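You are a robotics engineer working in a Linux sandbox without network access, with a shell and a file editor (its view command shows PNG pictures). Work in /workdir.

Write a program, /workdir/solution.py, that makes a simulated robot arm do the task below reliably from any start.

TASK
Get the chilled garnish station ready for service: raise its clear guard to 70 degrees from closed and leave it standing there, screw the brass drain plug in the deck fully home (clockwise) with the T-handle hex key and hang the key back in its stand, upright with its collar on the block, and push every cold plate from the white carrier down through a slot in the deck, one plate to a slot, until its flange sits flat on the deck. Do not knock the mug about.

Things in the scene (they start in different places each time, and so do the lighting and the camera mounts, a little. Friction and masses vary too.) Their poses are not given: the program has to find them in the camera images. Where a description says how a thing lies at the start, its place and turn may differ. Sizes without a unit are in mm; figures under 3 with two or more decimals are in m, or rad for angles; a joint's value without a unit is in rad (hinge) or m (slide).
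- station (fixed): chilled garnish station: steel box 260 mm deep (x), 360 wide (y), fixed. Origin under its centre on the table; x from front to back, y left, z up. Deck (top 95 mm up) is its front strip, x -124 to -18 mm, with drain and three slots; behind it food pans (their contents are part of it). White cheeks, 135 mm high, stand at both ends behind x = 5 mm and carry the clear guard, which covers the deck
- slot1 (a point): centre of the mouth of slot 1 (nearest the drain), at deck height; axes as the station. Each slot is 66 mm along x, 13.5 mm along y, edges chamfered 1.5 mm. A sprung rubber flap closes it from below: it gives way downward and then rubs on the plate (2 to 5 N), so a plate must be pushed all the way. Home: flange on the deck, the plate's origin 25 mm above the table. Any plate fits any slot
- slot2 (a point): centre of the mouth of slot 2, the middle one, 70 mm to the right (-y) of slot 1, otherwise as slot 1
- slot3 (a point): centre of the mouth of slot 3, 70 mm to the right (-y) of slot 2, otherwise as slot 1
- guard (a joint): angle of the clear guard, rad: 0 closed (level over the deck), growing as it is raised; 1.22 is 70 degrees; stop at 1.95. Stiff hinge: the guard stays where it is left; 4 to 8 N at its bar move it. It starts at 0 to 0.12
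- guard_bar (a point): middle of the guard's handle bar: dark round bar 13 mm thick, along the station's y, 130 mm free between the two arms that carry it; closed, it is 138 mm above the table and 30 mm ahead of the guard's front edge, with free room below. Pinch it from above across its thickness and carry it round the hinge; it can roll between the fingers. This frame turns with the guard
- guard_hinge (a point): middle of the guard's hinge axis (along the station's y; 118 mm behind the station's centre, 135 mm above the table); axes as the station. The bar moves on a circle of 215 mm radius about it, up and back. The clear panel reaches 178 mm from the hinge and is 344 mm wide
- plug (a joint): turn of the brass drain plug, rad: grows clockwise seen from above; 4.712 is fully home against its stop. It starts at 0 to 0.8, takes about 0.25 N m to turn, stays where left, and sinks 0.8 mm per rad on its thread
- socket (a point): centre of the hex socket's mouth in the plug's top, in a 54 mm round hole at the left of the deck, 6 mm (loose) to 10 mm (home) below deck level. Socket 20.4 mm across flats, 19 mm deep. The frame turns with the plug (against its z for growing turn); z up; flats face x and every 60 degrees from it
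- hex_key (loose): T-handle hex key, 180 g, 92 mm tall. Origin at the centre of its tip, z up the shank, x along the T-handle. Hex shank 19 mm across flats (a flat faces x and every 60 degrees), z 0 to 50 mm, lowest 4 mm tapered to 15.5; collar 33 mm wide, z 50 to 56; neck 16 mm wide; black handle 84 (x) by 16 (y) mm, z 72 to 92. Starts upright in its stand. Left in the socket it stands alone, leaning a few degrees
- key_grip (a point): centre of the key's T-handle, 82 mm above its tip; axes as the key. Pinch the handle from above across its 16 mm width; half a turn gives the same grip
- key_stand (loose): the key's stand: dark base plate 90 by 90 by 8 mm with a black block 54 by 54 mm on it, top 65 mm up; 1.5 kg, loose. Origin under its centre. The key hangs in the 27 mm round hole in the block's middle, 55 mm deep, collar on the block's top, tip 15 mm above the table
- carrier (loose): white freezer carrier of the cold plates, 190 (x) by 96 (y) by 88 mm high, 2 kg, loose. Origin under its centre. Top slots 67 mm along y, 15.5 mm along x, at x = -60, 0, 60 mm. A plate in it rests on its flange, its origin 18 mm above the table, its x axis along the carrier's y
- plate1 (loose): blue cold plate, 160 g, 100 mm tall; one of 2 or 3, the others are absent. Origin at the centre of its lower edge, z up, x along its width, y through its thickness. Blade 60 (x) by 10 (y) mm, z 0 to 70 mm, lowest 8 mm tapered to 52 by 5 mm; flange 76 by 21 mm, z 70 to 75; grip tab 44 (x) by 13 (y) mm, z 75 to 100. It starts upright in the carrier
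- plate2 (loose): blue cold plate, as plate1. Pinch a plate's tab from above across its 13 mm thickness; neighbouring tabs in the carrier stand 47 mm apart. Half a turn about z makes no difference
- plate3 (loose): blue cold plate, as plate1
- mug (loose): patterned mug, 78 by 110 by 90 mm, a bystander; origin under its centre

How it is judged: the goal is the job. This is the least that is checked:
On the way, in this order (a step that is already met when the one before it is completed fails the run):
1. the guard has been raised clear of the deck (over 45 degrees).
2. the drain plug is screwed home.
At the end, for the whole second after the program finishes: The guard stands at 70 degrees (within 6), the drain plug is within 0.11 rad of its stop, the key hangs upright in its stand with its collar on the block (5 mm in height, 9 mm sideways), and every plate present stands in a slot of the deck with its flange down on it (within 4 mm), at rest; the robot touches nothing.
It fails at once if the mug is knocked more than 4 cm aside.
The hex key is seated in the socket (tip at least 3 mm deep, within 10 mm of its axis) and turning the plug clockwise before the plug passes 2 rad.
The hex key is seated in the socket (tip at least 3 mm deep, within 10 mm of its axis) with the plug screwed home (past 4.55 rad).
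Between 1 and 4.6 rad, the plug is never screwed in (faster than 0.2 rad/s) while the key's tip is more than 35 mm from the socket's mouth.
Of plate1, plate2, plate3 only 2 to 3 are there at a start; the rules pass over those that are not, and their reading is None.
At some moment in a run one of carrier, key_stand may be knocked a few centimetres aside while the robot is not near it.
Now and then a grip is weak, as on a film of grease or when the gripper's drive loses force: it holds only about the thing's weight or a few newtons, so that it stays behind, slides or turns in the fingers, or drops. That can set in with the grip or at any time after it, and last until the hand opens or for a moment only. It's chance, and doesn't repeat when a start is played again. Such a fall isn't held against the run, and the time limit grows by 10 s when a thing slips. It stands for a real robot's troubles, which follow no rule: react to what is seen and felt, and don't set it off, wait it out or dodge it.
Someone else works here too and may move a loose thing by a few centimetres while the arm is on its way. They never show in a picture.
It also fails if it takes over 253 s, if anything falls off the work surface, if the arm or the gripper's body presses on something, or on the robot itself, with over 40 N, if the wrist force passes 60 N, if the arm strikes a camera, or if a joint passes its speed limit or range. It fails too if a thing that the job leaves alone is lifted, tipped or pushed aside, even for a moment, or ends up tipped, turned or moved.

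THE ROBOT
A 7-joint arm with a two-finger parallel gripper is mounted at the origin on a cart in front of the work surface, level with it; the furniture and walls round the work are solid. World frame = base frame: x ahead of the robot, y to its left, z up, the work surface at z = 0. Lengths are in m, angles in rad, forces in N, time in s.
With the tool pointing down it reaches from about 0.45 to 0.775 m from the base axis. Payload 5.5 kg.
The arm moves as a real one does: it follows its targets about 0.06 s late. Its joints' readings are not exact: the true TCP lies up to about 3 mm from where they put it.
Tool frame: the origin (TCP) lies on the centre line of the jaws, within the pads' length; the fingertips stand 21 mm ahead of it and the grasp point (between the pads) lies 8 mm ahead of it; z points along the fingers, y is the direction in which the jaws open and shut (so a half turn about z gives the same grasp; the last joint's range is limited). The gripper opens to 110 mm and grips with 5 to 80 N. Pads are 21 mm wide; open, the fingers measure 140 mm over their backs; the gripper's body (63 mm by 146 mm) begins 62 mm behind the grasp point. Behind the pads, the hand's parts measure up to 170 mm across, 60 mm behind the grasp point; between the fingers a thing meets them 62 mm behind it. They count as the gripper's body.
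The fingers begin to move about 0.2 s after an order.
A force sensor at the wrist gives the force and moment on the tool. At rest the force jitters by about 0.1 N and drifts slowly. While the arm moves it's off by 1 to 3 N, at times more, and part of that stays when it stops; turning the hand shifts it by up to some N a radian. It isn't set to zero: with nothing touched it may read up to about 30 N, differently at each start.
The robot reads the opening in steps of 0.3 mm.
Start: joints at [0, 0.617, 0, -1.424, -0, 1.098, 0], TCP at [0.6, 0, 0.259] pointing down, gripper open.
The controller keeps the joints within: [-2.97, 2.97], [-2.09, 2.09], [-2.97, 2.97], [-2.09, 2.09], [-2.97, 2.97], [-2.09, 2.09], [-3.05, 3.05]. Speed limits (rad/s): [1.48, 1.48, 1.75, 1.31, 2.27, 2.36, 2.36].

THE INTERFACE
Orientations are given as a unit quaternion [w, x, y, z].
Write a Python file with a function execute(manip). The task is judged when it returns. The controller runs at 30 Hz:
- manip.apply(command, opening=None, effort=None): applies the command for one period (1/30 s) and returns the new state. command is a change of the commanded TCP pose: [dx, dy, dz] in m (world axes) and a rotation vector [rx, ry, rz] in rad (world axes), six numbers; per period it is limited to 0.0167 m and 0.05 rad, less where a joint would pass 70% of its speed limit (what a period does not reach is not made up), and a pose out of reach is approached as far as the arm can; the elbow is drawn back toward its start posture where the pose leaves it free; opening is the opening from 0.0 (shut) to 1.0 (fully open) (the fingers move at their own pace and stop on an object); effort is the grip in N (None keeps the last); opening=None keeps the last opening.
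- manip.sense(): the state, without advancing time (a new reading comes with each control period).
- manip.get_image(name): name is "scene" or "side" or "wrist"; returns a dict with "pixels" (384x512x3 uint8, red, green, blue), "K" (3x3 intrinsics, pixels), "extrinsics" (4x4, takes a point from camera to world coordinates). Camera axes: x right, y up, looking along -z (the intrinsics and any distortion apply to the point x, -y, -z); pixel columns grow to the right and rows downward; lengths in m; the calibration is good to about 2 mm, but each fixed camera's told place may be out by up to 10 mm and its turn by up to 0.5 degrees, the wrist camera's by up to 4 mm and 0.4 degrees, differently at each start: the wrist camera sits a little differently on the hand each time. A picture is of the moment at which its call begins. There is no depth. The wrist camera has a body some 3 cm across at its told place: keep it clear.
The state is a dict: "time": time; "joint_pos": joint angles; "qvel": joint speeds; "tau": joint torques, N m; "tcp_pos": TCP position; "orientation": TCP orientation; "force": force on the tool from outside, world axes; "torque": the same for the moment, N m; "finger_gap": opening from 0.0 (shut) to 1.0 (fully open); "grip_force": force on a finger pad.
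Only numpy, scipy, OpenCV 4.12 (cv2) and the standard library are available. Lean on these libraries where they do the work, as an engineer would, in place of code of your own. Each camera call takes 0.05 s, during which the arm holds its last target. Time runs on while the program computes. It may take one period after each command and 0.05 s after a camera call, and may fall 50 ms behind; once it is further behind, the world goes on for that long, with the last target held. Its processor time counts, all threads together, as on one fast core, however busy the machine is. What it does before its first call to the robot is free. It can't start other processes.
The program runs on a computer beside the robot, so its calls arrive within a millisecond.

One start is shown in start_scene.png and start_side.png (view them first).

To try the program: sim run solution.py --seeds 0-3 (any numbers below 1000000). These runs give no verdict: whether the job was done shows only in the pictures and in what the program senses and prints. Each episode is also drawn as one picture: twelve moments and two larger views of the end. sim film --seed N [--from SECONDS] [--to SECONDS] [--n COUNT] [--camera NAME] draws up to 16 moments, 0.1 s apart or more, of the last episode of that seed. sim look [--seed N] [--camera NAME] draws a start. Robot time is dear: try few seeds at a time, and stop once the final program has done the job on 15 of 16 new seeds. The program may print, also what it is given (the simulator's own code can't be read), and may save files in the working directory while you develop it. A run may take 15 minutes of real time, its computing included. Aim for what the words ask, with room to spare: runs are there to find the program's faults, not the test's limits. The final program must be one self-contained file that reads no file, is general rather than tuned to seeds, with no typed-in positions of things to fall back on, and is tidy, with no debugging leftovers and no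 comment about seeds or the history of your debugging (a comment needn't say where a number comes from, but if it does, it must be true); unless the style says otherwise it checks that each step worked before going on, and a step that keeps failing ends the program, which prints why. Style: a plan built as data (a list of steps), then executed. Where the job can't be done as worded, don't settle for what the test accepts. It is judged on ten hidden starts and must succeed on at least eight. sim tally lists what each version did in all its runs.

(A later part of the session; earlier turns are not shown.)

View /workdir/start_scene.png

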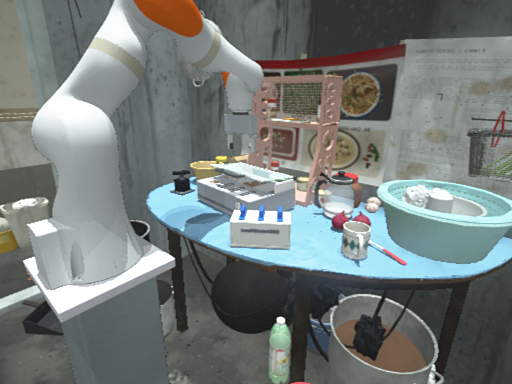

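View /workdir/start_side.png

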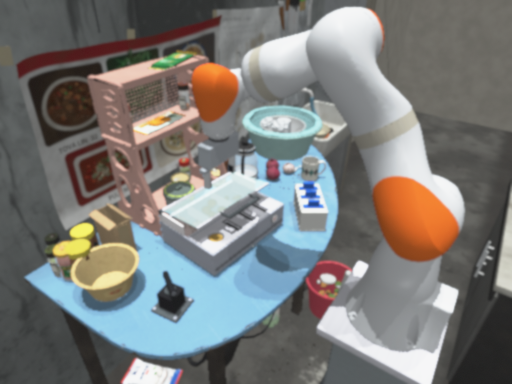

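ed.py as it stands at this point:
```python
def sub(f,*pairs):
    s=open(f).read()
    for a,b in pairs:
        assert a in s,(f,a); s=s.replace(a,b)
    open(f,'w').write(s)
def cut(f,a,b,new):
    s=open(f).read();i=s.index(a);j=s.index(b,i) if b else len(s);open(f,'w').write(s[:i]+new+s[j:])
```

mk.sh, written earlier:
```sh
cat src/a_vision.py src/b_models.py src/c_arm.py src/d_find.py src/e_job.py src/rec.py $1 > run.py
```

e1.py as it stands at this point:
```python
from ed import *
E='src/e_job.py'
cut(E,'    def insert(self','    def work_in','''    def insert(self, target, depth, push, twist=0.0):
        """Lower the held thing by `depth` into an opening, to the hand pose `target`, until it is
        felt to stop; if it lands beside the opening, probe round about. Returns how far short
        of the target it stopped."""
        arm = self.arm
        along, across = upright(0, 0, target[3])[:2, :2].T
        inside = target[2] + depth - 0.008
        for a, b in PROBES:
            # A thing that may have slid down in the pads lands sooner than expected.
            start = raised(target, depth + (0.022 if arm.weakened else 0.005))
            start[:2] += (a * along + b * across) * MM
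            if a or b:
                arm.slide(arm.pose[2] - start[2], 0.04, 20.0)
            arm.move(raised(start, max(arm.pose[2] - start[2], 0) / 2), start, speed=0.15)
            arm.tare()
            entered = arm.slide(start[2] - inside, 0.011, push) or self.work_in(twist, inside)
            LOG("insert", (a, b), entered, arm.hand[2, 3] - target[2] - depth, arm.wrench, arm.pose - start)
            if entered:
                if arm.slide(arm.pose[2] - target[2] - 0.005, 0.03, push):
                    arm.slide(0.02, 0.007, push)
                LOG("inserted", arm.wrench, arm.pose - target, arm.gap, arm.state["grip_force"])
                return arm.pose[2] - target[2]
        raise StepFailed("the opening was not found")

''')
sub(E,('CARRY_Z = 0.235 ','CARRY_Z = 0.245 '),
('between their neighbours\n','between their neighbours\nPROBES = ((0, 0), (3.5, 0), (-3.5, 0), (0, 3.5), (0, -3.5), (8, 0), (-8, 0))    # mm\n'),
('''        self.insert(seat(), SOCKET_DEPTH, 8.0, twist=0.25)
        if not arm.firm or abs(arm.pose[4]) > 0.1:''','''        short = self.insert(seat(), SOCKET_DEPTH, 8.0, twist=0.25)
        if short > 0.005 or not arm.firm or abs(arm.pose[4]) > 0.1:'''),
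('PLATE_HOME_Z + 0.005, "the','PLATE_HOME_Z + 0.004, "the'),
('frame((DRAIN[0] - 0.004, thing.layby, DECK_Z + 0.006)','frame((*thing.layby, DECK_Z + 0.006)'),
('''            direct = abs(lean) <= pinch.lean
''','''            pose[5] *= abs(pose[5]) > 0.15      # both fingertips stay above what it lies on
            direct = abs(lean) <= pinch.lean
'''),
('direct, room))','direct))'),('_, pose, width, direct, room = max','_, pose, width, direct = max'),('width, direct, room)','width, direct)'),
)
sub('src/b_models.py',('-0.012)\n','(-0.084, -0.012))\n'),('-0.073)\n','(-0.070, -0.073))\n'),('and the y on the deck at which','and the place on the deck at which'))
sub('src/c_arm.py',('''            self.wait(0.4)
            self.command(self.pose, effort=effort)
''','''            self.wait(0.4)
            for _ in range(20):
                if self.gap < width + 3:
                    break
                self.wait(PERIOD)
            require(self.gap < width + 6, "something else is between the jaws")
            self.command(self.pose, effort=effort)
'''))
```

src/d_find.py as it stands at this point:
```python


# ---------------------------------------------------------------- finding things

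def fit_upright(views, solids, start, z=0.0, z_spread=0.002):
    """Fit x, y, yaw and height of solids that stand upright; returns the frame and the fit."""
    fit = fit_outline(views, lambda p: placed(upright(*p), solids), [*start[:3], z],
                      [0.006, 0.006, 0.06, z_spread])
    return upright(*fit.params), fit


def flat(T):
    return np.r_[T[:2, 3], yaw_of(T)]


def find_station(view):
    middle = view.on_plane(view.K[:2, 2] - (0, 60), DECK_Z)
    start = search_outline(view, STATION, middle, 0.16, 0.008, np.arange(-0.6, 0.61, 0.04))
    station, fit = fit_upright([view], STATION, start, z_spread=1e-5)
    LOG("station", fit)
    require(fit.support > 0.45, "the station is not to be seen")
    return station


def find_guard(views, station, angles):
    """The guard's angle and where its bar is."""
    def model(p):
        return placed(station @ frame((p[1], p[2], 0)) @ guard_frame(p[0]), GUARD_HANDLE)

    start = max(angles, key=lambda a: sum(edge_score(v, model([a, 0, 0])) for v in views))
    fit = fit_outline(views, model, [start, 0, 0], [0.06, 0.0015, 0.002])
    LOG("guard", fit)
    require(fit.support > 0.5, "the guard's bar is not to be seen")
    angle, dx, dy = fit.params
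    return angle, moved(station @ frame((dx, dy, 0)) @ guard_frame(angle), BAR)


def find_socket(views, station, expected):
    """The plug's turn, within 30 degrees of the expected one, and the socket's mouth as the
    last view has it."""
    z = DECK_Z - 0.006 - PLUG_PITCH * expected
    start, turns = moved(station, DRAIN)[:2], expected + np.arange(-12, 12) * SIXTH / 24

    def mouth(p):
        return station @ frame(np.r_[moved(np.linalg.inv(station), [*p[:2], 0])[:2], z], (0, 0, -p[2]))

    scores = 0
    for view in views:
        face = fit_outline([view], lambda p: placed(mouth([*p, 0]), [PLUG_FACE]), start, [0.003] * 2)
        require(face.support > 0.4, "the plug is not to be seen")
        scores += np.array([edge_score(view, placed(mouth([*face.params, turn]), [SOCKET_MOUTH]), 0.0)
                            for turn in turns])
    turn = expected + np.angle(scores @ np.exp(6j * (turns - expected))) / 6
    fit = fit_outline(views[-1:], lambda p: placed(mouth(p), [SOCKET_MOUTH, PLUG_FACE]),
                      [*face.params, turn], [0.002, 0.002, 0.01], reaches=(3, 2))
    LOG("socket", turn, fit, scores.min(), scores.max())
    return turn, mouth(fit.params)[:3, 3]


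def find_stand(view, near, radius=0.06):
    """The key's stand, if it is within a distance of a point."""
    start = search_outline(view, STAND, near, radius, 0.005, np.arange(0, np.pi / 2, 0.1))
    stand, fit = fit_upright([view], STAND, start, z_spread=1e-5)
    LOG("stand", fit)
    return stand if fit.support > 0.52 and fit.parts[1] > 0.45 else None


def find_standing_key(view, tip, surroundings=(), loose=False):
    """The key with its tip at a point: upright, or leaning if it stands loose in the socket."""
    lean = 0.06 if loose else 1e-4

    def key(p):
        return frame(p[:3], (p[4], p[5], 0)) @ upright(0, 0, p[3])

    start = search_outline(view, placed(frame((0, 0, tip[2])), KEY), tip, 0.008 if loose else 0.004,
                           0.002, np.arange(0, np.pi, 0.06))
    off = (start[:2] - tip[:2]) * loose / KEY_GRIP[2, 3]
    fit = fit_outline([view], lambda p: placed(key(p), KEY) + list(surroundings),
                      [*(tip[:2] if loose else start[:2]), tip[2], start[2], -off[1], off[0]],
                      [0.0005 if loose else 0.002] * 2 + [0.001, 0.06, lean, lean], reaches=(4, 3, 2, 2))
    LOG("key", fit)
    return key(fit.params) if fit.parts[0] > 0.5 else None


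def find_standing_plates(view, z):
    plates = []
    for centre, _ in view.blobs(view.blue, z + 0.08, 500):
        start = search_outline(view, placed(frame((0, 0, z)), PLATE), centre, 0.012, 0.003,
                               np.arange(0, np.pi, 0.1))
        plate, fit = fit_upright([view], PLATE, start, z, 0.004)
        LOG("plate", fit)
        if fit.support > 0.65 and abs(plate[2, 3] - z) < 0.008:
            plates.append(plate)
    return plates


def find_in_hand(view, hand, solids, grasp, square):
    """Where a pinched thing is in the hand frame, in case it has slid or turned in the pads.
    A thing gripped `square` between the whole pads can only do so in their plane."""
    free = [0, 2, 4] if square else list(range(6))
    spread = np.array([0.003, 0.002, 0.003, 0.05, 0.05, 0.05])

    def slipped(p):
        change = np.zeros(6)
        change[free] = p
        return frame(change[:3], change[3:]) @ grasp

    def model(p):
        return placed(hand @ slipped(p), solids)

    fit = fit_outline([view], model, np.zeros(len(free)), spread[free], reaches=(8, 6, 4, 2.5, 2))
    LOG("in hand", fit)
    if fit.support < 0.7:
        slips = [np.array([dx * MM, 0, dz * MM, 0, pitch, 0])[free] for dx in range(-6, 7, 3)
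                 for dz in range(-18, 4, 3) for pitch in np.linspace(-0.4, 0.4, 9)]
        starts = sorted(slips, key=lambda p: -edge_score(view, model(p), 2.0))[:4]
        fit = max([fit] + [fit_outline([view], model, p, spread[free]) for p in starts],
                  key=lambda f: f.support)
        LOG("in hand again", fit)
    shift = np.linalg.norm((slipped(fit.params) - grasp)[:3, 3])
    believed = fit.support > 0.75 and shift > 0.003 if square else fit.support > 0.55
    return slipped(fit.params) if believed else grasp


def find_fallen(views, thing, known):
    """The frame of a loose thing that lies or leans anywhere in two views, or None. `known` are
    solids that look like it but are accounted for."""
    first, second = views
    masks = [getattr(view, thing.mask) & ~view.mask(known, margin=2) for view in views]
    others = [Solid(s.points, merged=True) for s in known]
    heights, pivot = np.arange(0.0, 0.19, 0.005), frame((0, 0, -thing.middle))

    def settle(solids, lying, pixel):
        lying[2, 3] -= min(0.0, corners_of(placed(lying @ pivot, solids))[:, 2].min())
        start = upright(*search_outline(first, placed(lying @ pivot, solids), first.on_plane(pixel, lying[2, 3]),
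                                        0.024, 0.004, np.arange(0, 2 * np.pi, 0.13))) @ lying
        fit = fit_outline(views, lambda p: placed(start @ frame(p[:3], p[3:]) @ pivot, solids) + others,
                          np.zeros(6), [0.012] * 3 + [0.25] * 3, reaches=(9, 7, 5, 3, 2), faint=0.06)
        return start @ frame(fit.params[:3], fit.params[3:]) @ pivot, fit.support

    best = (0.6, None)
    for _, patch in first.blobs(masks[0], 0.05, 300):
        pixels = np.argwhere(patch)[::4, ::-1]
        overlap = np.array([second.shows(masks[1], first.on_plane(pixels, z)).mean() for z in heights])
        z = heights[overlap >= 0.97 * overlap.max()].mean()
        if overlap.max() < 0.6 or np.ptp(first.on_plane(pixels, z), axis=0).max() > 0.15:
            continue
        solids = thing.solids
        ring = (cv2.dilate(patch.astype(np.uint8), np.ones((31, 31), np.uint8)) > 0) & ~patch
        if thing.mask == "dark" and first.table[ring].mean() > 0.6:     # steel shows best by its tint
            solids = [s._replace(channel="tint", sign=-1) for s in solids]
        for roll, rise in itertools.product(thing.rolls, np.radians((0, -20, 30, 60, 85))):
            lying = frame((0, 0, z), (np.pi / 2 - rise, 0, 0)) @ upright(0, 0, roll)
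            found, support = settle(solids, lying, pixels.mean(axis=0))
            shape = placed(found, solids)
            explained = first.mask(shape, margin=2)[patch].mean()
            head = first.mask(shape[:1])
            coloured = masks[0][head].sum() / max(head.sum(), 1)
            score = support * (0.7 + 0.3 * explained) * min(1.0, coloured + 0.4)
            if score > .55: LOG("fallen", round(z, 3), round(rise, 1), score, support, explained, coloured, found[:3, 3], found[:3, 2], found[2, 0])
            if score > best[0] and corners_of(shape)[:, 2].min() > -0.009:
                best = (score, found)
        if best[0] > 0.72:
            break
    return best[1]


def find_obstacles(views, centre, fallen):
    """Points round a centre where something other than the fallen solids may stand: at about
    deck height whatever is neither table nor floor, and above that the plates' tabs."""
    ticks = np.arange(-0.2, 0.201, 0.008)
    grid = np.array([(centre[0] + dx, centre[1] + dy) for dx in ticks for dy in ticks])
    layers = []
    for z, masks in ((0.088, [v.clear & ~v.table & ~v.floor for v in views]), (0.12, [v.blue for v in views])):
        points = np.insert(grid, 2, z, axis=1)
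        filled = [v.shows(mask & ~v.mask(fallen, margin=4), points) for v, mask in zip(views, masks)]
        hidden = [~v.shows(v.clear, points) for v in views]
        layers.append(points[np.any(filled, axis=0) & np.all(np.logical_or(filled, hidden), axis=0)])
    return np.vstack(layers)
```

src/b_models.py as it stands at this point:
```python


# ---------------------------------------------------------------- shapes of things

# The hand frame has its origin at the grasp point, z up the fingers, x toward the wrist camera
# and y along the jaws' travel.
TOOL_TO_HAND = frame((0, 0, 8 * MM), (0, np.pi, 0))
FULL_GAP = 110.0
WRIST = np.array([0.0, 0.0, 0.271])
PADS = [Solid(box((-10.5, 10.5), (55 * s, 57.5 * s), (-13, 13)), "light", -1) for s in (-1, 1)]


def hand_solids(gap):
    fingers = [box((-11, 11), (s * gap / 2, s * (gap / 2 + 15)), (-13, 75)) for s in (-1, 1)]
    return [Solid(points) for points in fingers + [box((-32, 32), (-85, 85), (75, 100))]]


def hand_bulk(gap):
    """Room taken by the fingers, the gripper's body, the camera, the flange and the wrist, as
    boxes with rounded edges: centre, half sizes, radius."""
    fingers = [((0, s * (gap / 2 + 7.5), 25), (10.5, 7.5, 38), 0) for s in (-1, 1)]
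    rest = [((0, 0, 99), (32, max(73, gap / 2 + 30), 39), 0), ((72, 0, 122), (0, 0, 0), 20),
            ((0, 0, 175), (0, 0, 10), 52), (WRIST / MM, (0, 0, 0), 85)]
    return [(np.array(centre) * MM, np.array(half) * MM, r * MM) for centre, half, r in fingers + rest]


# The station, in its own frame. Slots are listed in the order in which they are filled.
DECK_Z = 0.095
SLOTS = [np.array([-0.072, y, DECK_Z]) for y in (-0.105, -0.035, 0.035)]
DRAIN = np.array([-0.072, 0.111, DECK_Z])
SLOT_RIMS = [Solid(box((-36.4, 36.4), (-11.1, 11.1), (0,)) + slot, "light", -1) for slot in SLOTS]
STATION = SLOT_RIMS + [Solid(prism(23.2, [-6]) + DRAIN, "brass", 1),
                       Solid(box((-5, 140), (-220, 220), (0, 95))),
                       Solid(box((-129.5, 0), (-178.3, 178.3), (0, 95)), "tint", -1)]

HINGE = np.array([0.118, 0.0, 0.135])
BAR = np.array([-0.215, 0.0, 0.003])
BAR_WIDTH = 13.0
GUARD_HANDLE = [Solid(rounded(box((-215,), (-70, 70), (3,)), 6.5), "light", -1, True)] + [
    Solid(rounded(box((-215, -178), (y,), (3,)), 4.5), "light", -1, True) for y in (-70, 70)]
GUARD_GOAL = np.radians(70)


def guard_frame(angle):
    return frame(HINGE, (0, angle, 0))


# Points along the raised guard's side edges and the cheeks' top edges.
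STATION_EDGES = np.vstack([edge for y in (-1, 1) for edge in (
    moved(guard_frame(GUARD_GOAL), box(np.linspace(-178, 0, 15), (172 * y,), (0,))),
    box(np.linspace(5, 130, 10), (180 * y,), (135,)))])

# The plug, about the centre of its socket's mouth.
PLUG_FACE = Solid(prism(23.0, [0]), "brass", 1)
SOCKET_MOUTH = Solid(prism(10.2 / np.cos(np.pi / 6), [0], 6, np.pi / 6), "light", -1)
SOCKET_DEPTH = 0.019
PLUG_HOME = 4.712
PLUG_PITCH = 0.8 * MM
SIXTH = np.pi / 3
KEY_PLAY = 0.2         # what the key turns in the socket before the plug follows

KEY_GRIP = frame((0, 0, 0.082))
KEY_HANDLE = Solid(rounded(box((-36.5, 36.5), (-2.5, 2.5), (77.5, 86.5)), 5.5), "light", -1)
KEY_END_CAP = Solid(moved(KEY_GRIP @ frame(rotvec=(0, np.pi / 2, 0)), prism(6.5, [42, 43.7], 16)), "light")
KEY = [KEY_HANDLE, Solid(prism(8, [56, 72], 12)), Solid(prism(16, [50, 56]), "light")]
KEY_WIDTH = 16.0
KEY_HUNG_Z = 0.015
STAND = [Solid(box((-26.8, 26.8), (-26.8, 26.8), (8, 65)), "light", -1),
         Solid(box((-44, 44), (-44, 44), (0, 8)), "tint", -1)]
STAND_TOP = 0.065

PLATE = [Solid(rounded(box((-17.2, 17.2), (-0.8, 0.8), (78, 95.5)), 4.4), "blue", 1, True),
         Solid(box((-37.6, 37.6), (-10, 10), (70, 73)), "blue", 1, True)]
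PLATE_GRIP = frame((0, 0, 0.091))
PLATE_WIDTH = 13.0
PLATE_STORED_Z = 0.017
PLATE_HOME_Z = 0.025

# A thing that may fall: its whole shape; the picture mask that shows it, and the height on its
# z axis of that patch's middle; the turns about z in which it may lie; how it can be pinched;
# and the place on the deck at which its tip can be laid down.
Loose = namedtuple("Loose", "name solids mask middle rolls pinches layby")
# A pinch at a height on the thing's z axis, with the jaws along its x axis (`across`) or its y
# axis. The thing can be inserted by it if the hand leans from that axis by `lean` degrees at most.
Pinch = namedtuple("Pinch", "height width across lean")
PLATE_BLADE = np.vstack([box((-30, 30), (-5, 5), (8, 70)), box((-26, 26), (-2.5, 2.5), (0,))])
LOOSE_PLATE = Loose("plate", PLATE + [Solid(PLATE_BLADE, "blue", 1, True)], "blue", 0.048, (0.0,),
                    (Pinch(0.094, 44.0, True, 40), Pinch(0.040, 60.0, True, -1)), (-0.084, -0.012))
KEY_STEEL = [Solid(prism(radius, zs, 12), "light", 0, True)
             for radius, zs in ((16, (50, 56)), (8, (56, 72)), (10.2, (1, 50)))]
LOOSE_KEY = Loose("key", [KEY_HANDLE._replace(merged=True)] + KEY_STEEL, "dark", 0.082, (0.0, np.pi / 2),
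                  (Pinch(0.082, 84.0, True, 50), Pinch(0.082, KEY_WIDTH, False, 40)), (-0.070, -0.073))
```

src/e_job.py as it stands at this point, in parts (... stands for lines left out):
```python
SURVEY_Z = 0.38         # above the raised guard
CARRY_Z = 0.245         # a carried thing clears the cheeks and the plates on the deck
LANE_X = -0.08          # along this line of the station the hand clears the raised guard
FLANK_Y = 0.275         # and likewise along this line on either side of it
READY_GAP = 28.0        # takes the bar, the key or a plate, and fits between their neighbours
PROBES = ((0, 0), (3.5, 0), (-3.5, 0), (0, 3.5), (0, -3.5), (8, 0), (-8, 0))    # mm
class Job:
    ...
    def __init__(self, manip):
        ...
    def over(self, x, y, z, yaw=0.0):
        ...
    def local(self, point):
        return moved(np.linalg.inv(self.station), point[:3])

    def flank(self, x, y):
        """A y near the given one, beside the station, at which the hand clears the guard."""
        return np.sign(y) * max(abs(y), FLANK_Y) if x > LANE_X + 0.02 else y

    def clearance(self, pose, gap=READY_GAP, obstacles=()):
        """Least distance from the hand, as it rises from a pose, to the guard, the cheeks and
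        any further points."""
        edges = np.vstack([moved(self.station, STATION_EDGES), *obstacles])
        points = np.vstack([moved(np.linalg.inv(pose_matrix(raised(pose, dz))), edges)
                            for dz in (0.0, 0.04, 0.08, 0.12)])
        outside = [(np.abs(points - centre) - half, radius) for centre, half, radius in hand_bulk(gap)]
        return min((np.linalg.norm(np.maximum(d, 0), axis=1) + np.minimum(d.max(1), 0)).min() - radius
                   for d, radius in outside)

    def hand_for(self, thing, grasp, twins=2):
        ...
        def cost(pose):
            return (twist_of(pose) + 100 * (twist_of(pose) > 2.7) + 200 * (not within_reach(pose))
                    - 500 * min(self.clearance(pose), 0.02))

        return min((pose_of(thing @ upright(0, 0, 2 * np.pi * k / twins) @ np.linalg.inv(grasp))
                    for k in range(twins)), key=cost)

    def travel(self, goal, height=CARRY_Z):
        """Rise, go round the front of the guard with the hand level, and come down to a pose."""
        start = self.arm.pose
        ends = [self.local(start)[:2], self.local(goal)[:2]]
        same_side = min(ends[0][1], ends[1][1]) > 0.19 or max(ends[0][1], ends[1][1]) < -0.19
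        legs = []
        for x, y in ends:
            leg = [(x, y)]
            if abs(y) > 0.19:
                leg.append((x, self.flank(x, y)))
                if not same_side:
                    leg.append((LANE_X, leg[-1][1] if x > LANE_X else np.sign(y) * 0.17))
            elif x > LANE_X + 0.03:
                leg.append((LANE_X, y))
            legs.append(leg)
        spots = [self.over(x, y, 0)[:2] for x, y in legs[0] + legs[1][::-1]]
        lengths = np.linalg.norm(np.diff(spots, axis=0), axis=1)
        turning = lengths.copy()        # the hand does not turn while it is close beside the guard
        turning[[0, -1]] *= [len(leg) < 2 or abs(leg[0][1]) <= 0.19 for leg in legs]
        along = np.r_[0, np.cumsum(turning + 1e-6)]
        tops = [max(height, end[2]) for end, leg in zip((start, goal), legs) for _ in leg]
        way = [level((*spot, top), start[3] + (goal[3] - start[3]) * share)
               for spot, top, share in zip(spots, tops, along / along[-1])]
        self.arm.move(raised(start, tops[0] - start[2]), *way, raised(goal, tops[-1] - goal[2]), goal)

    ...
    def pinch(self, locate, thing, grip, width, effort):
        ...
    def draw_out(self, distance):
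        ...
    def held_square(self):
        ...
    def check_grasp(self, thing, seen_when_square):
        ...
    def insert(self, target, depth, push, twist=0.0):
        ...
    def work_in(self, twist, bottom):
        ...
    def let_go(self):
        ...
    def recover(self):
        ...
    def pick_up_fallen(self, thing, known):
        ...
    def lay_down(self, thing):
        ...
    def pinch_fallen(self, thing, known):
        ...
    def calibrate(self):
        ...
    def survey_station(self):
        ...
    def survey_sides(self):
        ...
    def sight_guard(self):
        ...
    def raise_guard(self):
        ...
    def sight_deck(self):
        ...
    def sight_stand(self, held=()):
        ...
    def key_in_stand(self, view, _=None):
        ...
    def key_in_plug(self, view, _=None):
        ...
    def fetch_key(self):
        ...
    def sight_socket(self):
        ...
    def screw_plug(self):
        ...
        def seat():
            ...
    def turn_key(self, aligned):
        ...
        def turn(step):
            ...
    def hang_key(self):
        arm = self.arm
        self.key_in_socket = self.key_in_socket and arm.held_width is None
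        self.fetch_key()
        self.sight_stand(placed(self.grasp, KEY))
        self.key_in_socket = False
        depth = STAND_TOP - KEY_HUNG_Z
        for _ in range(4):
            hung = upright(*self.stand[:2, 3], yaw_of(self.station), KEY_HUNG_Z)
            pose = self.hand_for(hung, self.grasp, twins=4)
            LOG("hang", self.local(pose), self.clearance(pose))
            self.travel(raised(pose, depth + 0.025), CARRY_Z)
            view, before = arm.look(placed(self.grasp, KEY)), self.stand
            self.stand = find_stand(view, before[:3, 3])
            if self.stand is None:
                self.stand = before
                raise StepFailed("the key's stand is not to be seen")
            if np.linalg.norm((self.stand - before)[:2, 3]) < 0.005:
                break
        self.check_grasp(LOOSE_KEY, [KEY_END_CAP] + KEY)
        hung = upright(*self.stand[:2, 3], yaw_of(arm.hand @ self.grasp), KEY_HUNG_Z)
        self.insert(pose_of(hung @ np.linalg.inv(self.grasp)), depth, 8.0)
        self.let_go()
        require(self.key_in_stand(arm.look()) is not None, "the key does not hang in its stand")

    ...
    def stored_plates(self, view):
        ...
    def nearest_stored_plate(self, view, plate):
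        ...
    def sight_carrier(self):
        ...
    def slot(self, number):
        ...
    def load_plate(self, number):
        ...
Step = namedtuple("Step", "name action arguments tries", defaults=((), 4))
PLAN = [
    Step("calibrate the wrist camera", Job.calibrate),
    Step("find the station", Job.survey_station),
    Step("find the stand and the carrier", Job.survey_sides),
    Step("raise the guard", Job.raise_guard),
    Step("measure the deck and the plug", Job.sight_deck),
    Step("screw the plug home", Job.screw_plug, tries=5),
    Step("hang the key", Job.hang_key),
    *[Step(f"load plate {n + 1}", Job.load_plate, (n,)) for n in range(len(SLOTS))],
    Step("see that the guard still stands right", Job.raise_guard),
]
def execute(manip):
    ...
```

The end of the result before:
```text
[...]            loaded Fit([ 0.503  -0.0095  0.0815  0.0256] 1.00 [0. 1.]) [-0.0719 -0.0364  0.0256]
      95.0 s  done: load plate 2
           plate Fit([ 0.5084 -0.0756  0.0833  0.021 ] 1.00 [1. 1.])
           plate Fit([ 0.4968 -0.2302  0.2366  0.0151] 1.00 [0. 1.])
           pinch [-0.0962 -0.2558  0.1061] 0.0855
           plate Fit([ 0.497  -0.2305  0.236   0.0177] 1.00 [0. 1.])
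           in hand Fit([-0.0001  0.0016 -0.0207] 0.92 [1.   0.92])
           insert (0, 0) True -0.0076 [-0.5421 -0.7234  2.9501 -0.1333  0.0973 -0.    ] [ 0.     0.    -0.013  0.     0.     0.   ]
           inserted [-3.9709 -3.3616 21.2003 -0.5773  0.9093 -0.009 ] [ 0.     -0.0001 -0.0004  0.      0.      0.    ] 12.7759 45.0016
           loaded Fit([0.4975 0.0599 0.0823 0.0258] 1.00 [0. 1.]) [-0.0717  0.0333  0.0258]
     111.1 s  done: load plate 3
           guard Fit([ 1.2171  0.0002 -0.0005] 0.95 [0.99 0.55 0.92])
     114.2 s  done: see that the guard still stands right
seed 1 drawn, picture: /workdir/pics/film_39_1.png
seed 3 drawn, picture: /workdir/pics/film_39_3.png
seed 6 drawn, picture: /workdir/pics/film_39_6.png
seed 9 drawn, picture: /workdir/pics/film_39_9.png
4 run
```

```bash
cd /workdir; cat > t9.py <<'EOF'
import pickle,numpy as np
np.set_printoptions(precision=4,suppress=True,linewidth=170)
S=pickle.load(open('data/r_17029_50538.st','rb'))
for a,b in ((79.5,81.6),(97.8,99.9),(115.5,117.6)):
    for c,s in S:
        if a<s['time']<b and int(s['time']*30)%3==0: print(round(s['time'],2),np.array(s['tcp_pos']),np.array(s['force']).round(1),np.array(s['torque']).round(2),round(s['finger_gap']*110,1))
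    print()
EOF
python3 t9.py; sim film --seed 1 --from 99 --to 122 --n 4 --camera side
```

View /workdir/pics/film_39_1.png

```text
79.53 [ 0.4562 -0.218   0.1729] [  3.2 -19.4  -7.3] [-0.61 -0.21  0.27] 12.8
79.62 [ 0.4562 -0.218   0.1699] [  3.7 -19.9  -7.3] [-0.7  -0.23  0.24] 12.8
79.72 [ 0.4562 -0.218   0.1669] [  4.1 -19.9  -6.8] [-0.73 -0.24  0.25] 12.8
79.83 [ 0.4562 -0.218   0.1639] [  3.5 -19.8  -8.7] [-0.71 -0.23  0.26] 12.8
79.92 [ 0.4562 -0.218   0.1609] [  3.6 -19.4  -8.4] [-0.69 -0.22  0.25] 12.8
80.03 [ 0.4562 -0.218   0.1579] [  4.1 -19.5  -8.2] [-0.69 -0.22  0.26] 12.8
80.12 [ 0.4562 -0.218   0.1549] [  3.8 -19.8  -8.4] [-0.68 -0.22  0.26] 12.8
80.22 [ 0.4562 -0.218   0.1519] [  3.6 -19.5  -8.3] [-0.67 -0.21  0.26] 12.8
80.33 [ 0.4562 -0.218   0.1489] [  3.7 -19.4  -8.5] [-0.68 -0.22  0.27] 12.8
80.42 [ 0.4562 -0.218   0.1459] [  3.5 -20.1  -8.5] [-0.67 -0.22  0.26] 12.8
80.53 [ 0.4562 -0.218   0.1429] [  3.9 -19.4  -8.7] [-0.65 -0.22  0.26] 12.8
80.62 [ 0.4562 -0.218   0.1399] [  3.5 -20.1  -8. ] [-0.65 -0.22  0.25] 12.8
80.72 [ 0.4562 -0.218   0.1369] [  3.6 -19.8  -8. ] [-0.64 -0.21  0.26] 12.8
80.83 [ 0.4562 -0.218   0.1339] [  3.5 -19.6  -8.6] [-0.64 -0.22  0.26] 12.8
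80.92 [ 0.4562 -0.218   0.1309] [  3.4 -19.3  -9. ] [-0.63 -0.22  0.25] 12.8
81.03 [ 0.4561 -0.218   0.1289] [  3.4 -19.9  -8.6] [-0.63 -0.21  0.26] 12.8
81.12 [ 0.4562 -0.218   0.1282] [  3.6 -19.9  -8.5] [-0.63 -0.21  0.26] 12.8
81.22 [ 0.4562 -0.218   0.1275] [  3.3 -19.7  -8.1] [-0.63 -0.21  0.26] 12.8
81.33 [ 0.4562 -0.218   0.1269] [  3.3 -19.9  -8.2] [-0.63 -0.22  0.26] 12.8
81.42 [ 0.4562 -0.218   0.1262] [  3.5 -19.6  -8.4] [-0.63 -0.22  0.26] 12.8
81.53 [ 0.4562 -0.218   0.1255] [  3.3 -19.5  -8.2] [-0.62 -0.22  0.26] 12.8

97.82 [ 0.4477 -0.1485  0.1822] [  5.3 -18.   -5.6] [-0.39 -0.79  0.27] 12.8
97.92 [ 0.4477 -0.1485  0.1792] [  6.4 -19.2  -6.3] [-0.55 -0.85  0.27] 12.8
98.02 [ 0.4477 -0.1485  0.1761] [  4.9 -18.8  -6.7] [-0.57 -0.7   0.26] 12.8
98.12 [ 0.4476 -0.1485  0.1731] [  5.  -19.6  -7.7] [-0.61 -0.57  0.26] 12.8
98.22 [ 0.4476 -0.1485  0.1701] [  4.  -20.2  -7. ] [-0.76 -0.41  0.25] 12.8
98.32 [ 0.4475 -0.1485  0.1671] [  3.8 -19.8  -7.8] [-0.7  -0.32  0.26] 12.8
98.42 [ 0.4475 -0.1485  0.1641] [  4.  -19.5  -7.9] [-0.69 -0.31  0.28] 12.8
98.52 [ 0.4475 -0.1485  0.1611] [  4.2 -19.5  -8. ] [-0.68 -0.3   0.29] 12.8
98.62 [ 0.4475 -0.1485  0.1581] [  4.3 -19.6  -8. ] [-0.67 -0.31  0.29] 12.8
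98.72 [ 0.4475 -0.1485  0.1551] [  3.6 -19.4  -7.8] [-0.67 -0.3   0.29] 12.8
98.82 [ 0.4475 -0.1485  0.152 ] [  3.2 -19.4  -8.7] [-0.66 -0.3   0.28] 12.8
98.92 [ 0.4475 -0.1485  0.1491] [  3.6 -19.8  -8.1] [-0.65 -0.3   0.29] 12.8
99.02 [ 0.4475 -0.1485  0.146 ] [  3.6 -19.3  -8.1] [-0.64 -0.3   0.29] 12.8
99.12 [ 0.4475 -0.1485  0.1431] [  3.9 -19.5  -8.1] [-0.64 -0.3   0.29] 12.8
99.22 [ 0.4475 -0.1485  0.14  ] [  3.1 -19.9  -8.1] [-0.63 -0.3   0.28] 12.8
99.32 [ 0.4475 -0.1485  0.137 ] [  3.6 -20.1  -8.5] [-0.63 -0.3   0.28] 12.8
99.42 [ 0.4475 -0.1485  0.134 ] [  3.6 -19.6  -8.1] [-0.62 -0.3   0.28] 12.8
99.52 [ 0.4475 -0.1485  0.131 ] [  3.8 -19.5  -8.3] [-0.61 -0.3   0.29] 12.8
99.62 [ 0.4475 -0.1485  0.1285] [  4.1 -19.6  -8.7] [-0.61 -0.3   0.28] 12.8
99.72 [ 0.4475 -0.1485  0.1277] [  3.5 -19.6  -8.4] [-0.61 -0.28  0.29] 12.8
99.82 [ 0.4475 -0.1485  0.127 ] [  3.6 -19.5  -8.1] [-0.6  -0.29  0.28] 12.8

115.52 [ 0.4379 -0.0791  0.1807] [  3.6 -19.2  -5.7] [-0.63 -0.32  0.25] 12.8
115.62 [ 0.4378 -0.0792  0.1777] [  3.9 -19.5  -6.9] [-0.68 -0.3   0.26] 12.8
115.72 [ 0.4378 -0.0792  0.1747] [  3.6 -19.3  -7.6] [-0.65 -0.28  0.25] 12.8
115.82 [ 0.4378 -0.0792  0.1717] [  3.9 -19.9  -7. ] [-0.8  -0.29  0.24] 12.8
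115.92 [ 0.4378 -0.0792  0.1687] [  3.9 -20.2  -7.7] [-0.81 -0.3   0.24] 12.8
116.02 [ 0.4378 -0.0792  0.1657] [  4.2 -19.8  -8. ] [-0.71 -0.29  0.25] 12.8
116.12 [ 0.4378 -0.0792  0.1627] [  3.6 -19.7  -8.3] [-0.7  -0.29  0.27] 12.8
116.22 [ 0.4378 -0.0792  0.1597] [  4.  -19.4  -8.7] [-0.69 -0.28  0.28] 12.8
116.32 [ 0.4378 -0.0792  0.1567] [  3.3 -19.9  -8.3] [-0.68 -0.28  0.27] 12.8
116.42 [ 0.4378 -0.0792  0.1537] [  3.3 -20.1  -8.6] [-0.67 -0.28  0.27] 12.8
116.52 [ 0.4378 -0.0792  0.1507] [  3.9 -19.9  -8.6] [-0.68 -0.28  0.28] 12.8
116.62 [ 0.4378 -0.0792  0.1477] [  3.8 -19.8  -8.5] [-0.66 -0.28  0.27] 12.8
116.72 [ 0.4378 -0.0792  0.1447] [  4.2 -19.7  -7.9] [-0.66 -0.28  0.27] 12.8
116.82 [ 0.4378 -0.0792  0.1417] [  3.7 -19.7  -8.2] [-0.65 -0.28  0.28] 12.8
116.92 [ 0.4378 -0.0792  0.1387] [  3.7 -19.6  -8.8] [-0.65 -0.27  0.28] 12.8
117.02 [ 0.4378 -0.0792  0.1357] [  3.5 -19.7  -8.3] [-0.64 -0.28  0.27] 12.8
117.12 [ 0.4378 -0.0792  0.1327] [  3.6 -19.7  -8.5] [-0.63 -0.28  0.29] 12.8
117.22 [ 0.4378 -0.0792  0.1297] [  3.3 -19.4  -8.3] [-0.63 -0.27  0.28] 12.8
117.32 [ 0.4377 -0.0792  0.1277] [  3.6 -19.5  -8.6] [-0.62 -0.27  0.28] 12.8
117.42 [ 0.4378 -0.0792  0.127 ] [  3.5 -19.5  -8.5] [-0.62 -0.26  0.28] 12.8
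117.52 [ 0.4378 -0.0792  0.1264] [  3.8 -19.5  -8.6] [-0.62 -0.27  0.27] 12.8

picture: /workdir/pics/part_1_1.png
```

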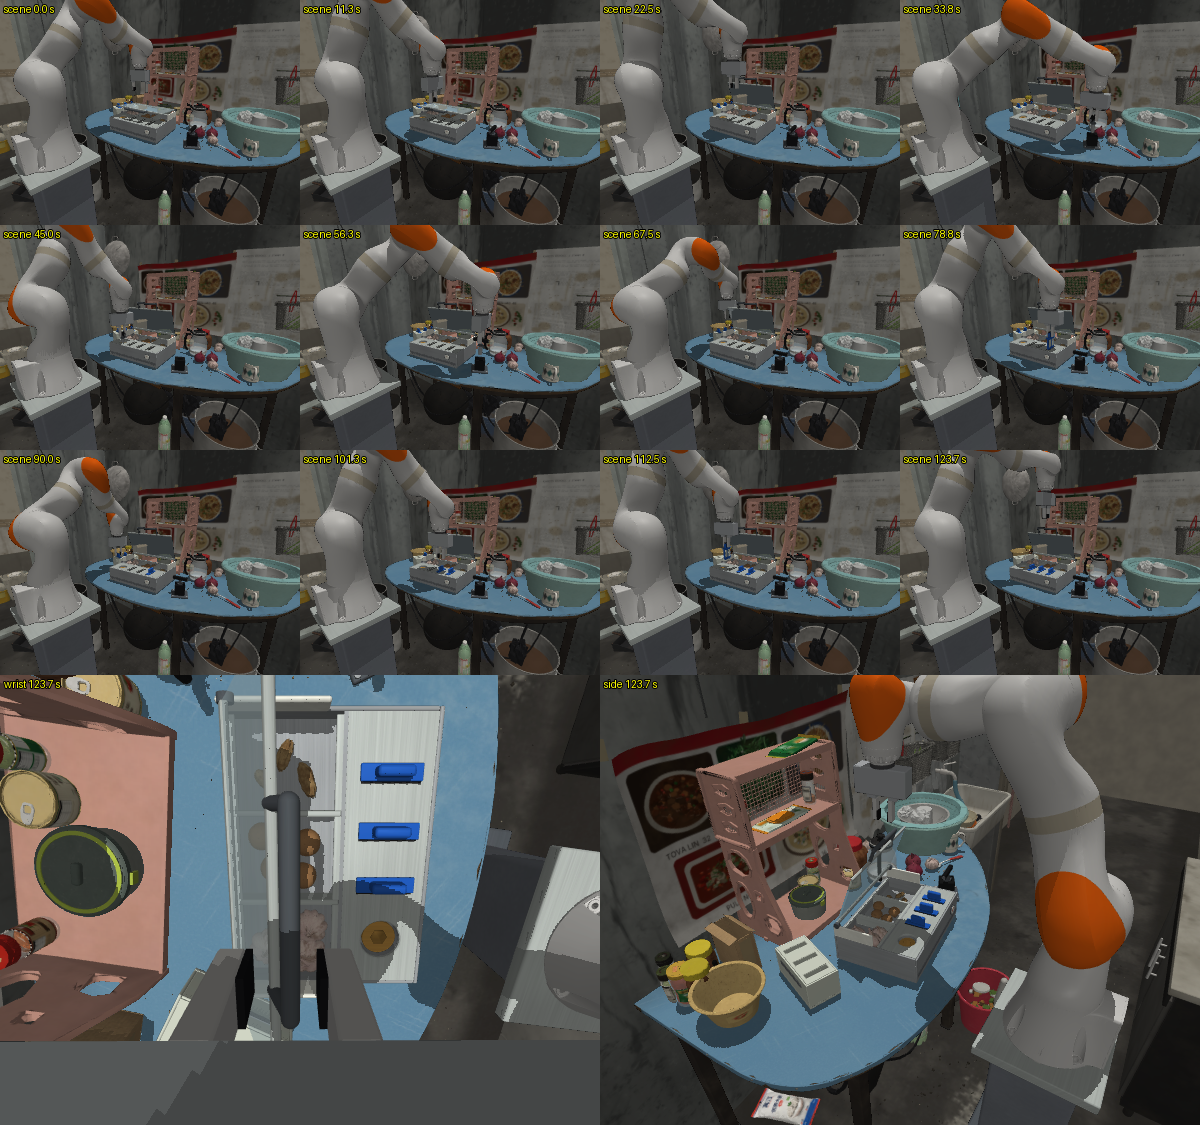

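```bash
cd /workdir; cat > e2.py <<'EOF'
from ed import *
E='src/e_job.py'
sub('src/d_find.py',('''    shift = np.linalg.norm((slipped(fit.params) - grasp)[:3, 3])
    believed = fit.support > 0.75 and shift > 0.003 if square else fit.support > 0.55
''','''    if square:      # small changes are more likely errors of the fit than slips
        believed = fit.support > 0.75 and (np.abs(fit.params) > (0.003, 0.003, 0.07)).any()
    else:
        believed = fit.support > 0.55
'''))
sub('src/b_models.py',("side edges and the cheeks' top edges.","side edges and the top edges of the cheeks and the deck's ends."),
("    box(np.linspace(5, 130, 10), (180 * y,), (135,)))])","    box(np.linspace(5, 130, 10), (180 * y,), (135,)),\n    box(np.linspace(-130, 5, 11), (180 * y,), (95,)))])"))
cut(E,'    def clearance(','    def travel','''    def clearance(self, pose, gap=READY_GAP, obstacles=(), load=()):
        """Least distance from the hand and the solids it carries, as it rises from a pose, to
        the station's edges and any further points."""
        edges = np.vstack([moved(self.station, STATION_EDGES), *obstacles])
        points = np.vstack([moved(np.linalg.inv(pose_matrix(raised(pose, dz))), edges)
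                            for dz in (0.0, 0.04, 0.08, 0.12)])
        bulk = hand_bulk(gap) + [(s.points.mean(axis=0), np.ptp(s.points, axis=0) / 2, 0) for s in load]
        outside = [(np.abs(points - centre) - half, radius) for centre, half, radius in bulk]
        return min((np.linalg.norm(np.maximum(d, 0), axis=1) + np.minimum(d.max(1), 0)).min() - radius
                   for d, radius in outside)

    def hand_for(self, thing, grasp, twins=2, solids=()):
        """The hand pose for a thing's frame and its place in the hand. Of the equivalent turns
        about the thing's z axis, one with little twist of the wrist and with room round the
        hand and the thing's `solids`."""
        def cost(pose):
            return (twist_of(pose) + 100 * (twist_of(pose) > 2.7) + 200 * (not within_reach(pose))
                    - 500 * min(self.clearance(pose, load=placed(grasp, solids)), 0.02))

        return min((pose_of(thing @ upright(0, 0, 2 * np.pi * k / twins) @ np.linalg.inv(grasp))
                    for k in range(twins)), key=cost)

''')
sub(E,('twins=4)','twins=4, solids=[KEY_HANDLE])'),('LOG("hang", self.local(pose), self.clearance(pose))','LOG("hang", self.local(pose), pose[3] - yaw_of(self.station), self.clearance(pose, load=placed(self.grasp, [KEY_HANDLE])))'))
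EOF
python3 e2.py; sh mk.sh; cp run.py run_b.py; sim run run_b.py --seeds 1,3 2>&1 | grep -E "^seed|peaks|done|fail|hang|insert|loaded|in hand|Giv|Trace|Error" | cut -c1-200; head -3 src/dk.py src/dp.py
```

```text
seed 1: ran (124.18 s, 1.48 s of it while the program computed)
  peaks (forces smoothed over 0.04 s; joint_speed as a share of its limit): {'wrist_N': 19.9, 'joint_speed': 0.7}; upsets: ['key_stand knocked at 37.2 s']
       0.0 s  done: calibrate the wrist camera
       1.3 s  done: find the station
       6.2 s  done: find the stand and the carrier
      20.4 s  done: raise the guard
      25.5 s  done: measure the deck and the plug
           in hand Fit([0.0003 0.     0.0019] 0.94 [0.92 0.94 0.   1.  ])
           insert (0, 0) True -0.0077 [-0.1531  0.3485 -0.1193  0.0038 -0.0013  0.0025] [ 0.    -0.    -0.013  0.     0.     0.   ]
           inserted [-1.7406  0.064  16.9191 -0.0114  0.5098  0.0004] [ 0.    -0.    -0.001  0.     0.     0.   ] 15.8310 49.9999
      51.3 s  done: screw the plug home
           hang [-0.0573 -0.2858  0.097 ] -1.5708 0.0638
           in hand Fit([0.0002 0.0001 0.0151] 0.81 [1.   0.72 0.   0.62])
           insert (0, 0) True -0.0077 [ 0.3887 -0.3455  0.0083 -0.001  -0.0033 -0.0003] [ 0.     0.    -0.013  0.     0.     0.   ]
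           inserted [-1.6007  0.8127 11.7187  0.2982  0.3737  0.0006] [ 0.      0.     -0.0005  0.      0.      0.    ] 15.8310 49.9997
      62.3 s  done: hang the key
           in hand Fit([-0.0005  0.0007 -0.0505] 0.86 [0.22 0.98])
           insert (0, 0) True -0.0076 [-0.2129 -0.1811  2.9449 -0.061   0.0983 -0.0038] [ 0.    -0.    -0.013  0.     0.     0.   ]
           inserted [-3.2907 -0.0618 21.6355  0.0412  0.8197 -0.0254] [ 0.     -0.      0.0002  0.      0.      0.    ] 12.7759 45.0106
           loaded Fit([ 0.4563 -0.2193  0.1332  0.0265] 1.00 [0. 1.]) [-0.072  -0.1065  0.0265]
      83.2 s  done: load plate 1
           in hand Fit([-0.0005  0.0006 -0.0566] 0.87 [0.2 1. ])
           insert (0, 0) True -0.0075 [-0.3658  0.1633  4.0262 -0.0942  0.1085 -0.0038] [ 0.     0.    -0.013  0.     0.     0.   ]
           inserted [-3.6404 -1.0431 21.2361 -0.1091  0.8563 -0.0217] [ 0.     -0.      0.0001  0.      0.      0.    ] 12.7759 45.0079
           loaded Fit([ 0.447  -0.1502  0.1326  0.0262] 0.99 [0.   0.99]) [-0.072  -0.0368  0.0262]
     101.7 s  done: load plate 2
           in hand Fit([-0.0002  0.0012 -0.0335] 0.88 [0.22 1.  ])
           insert (0, 0) True -0.0076 [-0.5671 -0.0171  3.7423 -0.1337  0.1228 -0.0006] [ 0.     0.    -0.013  0.     0.     0.   ]
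           inserted [-4.1719 -1.8003 24.6019 -0.2509  1.0229 -0.011 ] [ 0.     -0.0001  0.0001  0.      0.      0.    ] 12.7759 45.0091
           loaded Fit([ 0.4376 -0.0812  0.1329  0.0265] 1.00 [0. 1.]) [-0.072   0.0328  0.0265]
     119.6 s  done: load plate 3
     122.8 s  done: see that the guard still stands right
seed 3: ran (120.38 s, 1.38 s of it while the program computed)
  peaks (forces smoothed over 0.04 s; joint_speed as a share of its limit): {'wrist_N': 20.72, 'joint_speed': 0.62}; upsets: ['key_stand knocked at 33.7 s']
       0.0 s  done: calibrate the wrist camera
       1.3 s  done: find the station
       6.4 s  done: find the stand and the carrier
      20.1 s  done: raise the guard
      25.2 s  done: measure the deck and the plug
           in hand Fit([ 0.0001 -0.0011 -0.0021] 0.86 [0.6 1.  0.  1. ])
           insert (0, 0) True -0.0077 [-0.0396 -0.4124 -0.1141  0.0038  0.0069 -0.0019] [ 0.     0.    -0.013  0.     0.     0.   ]
           inserted [-1.656  -0.5607 14.0446 -0.0813  0.4163  0.0014] [ 0.      0.     -0.0005  0.      0.      0.    ] 15.8310 50.0002
      51.2 s  done: screw the plug home
           hang [ 0.0036 -0.2178  0.097 ] 0.0000 0.0088
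           in hand Fit([-0.0002 -0.0015  0.0016] 0.72 [1.   0.46 0.   1.  ])
           insert (0, 0) True -0.0077 [-0.1851  0.3546 -0.2    -0.0087 -0.0122 -0.001 ] [ 0.    -0.    -0.013  0.     0.     0.   ]
           inserted [-1.6418  0.6801 10.9105  0.2326  0.3453 -0.0026] [ 0.     -0.     -0.0003  0.      0.      0.    ] 15.8310 50.0004
      60.9 s  done: hang the key
           in hand Fit([ 0.0006  0.0014 -0.0021] 0.87 [0.  0.9])
           insert (0, 0) True -0.0076 [-0.4144 -0.2786  2.9963 -0.0789  0.1247 -0.0025] [-0.     0.    -0.013  0.     0.     0.   ]
           inserted [-5.3092 -0.614  23.5434 -0.0186  0.9713 -0.007 ] [-0.     -0.      0.0001  0.      0.      0.    ] 12.7759 45.0081
           loaded Fit([ 0.4524 -0.1707  0.0225  0.0265] 0.99 [0.   0.99]) [-0.0718 -0.1063  0.0265]
      81.1 s  done: load plate 1
           in hand Fit([ 0.0001  0.0008 -0.0281] 0.87 [0.5  0.88])
           insert (0, 0) True -0.0076 [-0.6277 -0.3117  3.278  -0.1159  0.1238  0.0042] [ 0.     0.    -0.013  0.     0.     0.   ]
           inserted [-4.2413 -2.2698 20.6818 -0.3904  0.8804 -0.0092] [ 0. -0. -0.  0.  0.  0.] 12.7759 45.0018
           loaded Fit([ 0.4508 -0.1011  0.0215  0.0264] 0.99 [0.   0.99]) [-0.0718 -0.0367  0.0264]
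      99.1 s  done: load plate 2
           in hand Fit([ 0.0005  0.0011 -0.0054] 0.89 [0.33 0.92])
           insert (0, 0) True -0.0076 [-0.6363 -0.1696  3.7063 -0.1436  0.1265 -0.0002] [-0.     0.    -0.013  0.     0.     0.   ]
           inserted [-5.8307 -2.7896 25.6785 -0.4628  1.0766 -0.0125] [-0.     -0.      0.0003  0.      0.      0.    ] 12.7759 45.0030
           loaded Fit([ 0.449  -0.0316  0.0244  0.0271] 0.99 [0.   0.99]) [-0.0719  0.0329  0.0271]
     115.9 s  done: load plate 3
     119.0 s  done: see that the guard still stands right
seed 1 drawn, picture: /workdir/pics/film_41_1.png
seed 3 drawn, picture: /workdir/pics/film_41_3.png
==> src/dk.py <==
KEEP=("calib","find","raise","measure","screw","hang")
import random
_apply=Rec.apply; DROP={'at':None,'done':set(),'step':None}

==> src/dp.py <==
KEEP=("calib","find","raise","measure","load")
import random
_apply=Rec.apply; DROP={'at':None,'done':set(),'step':None}
```

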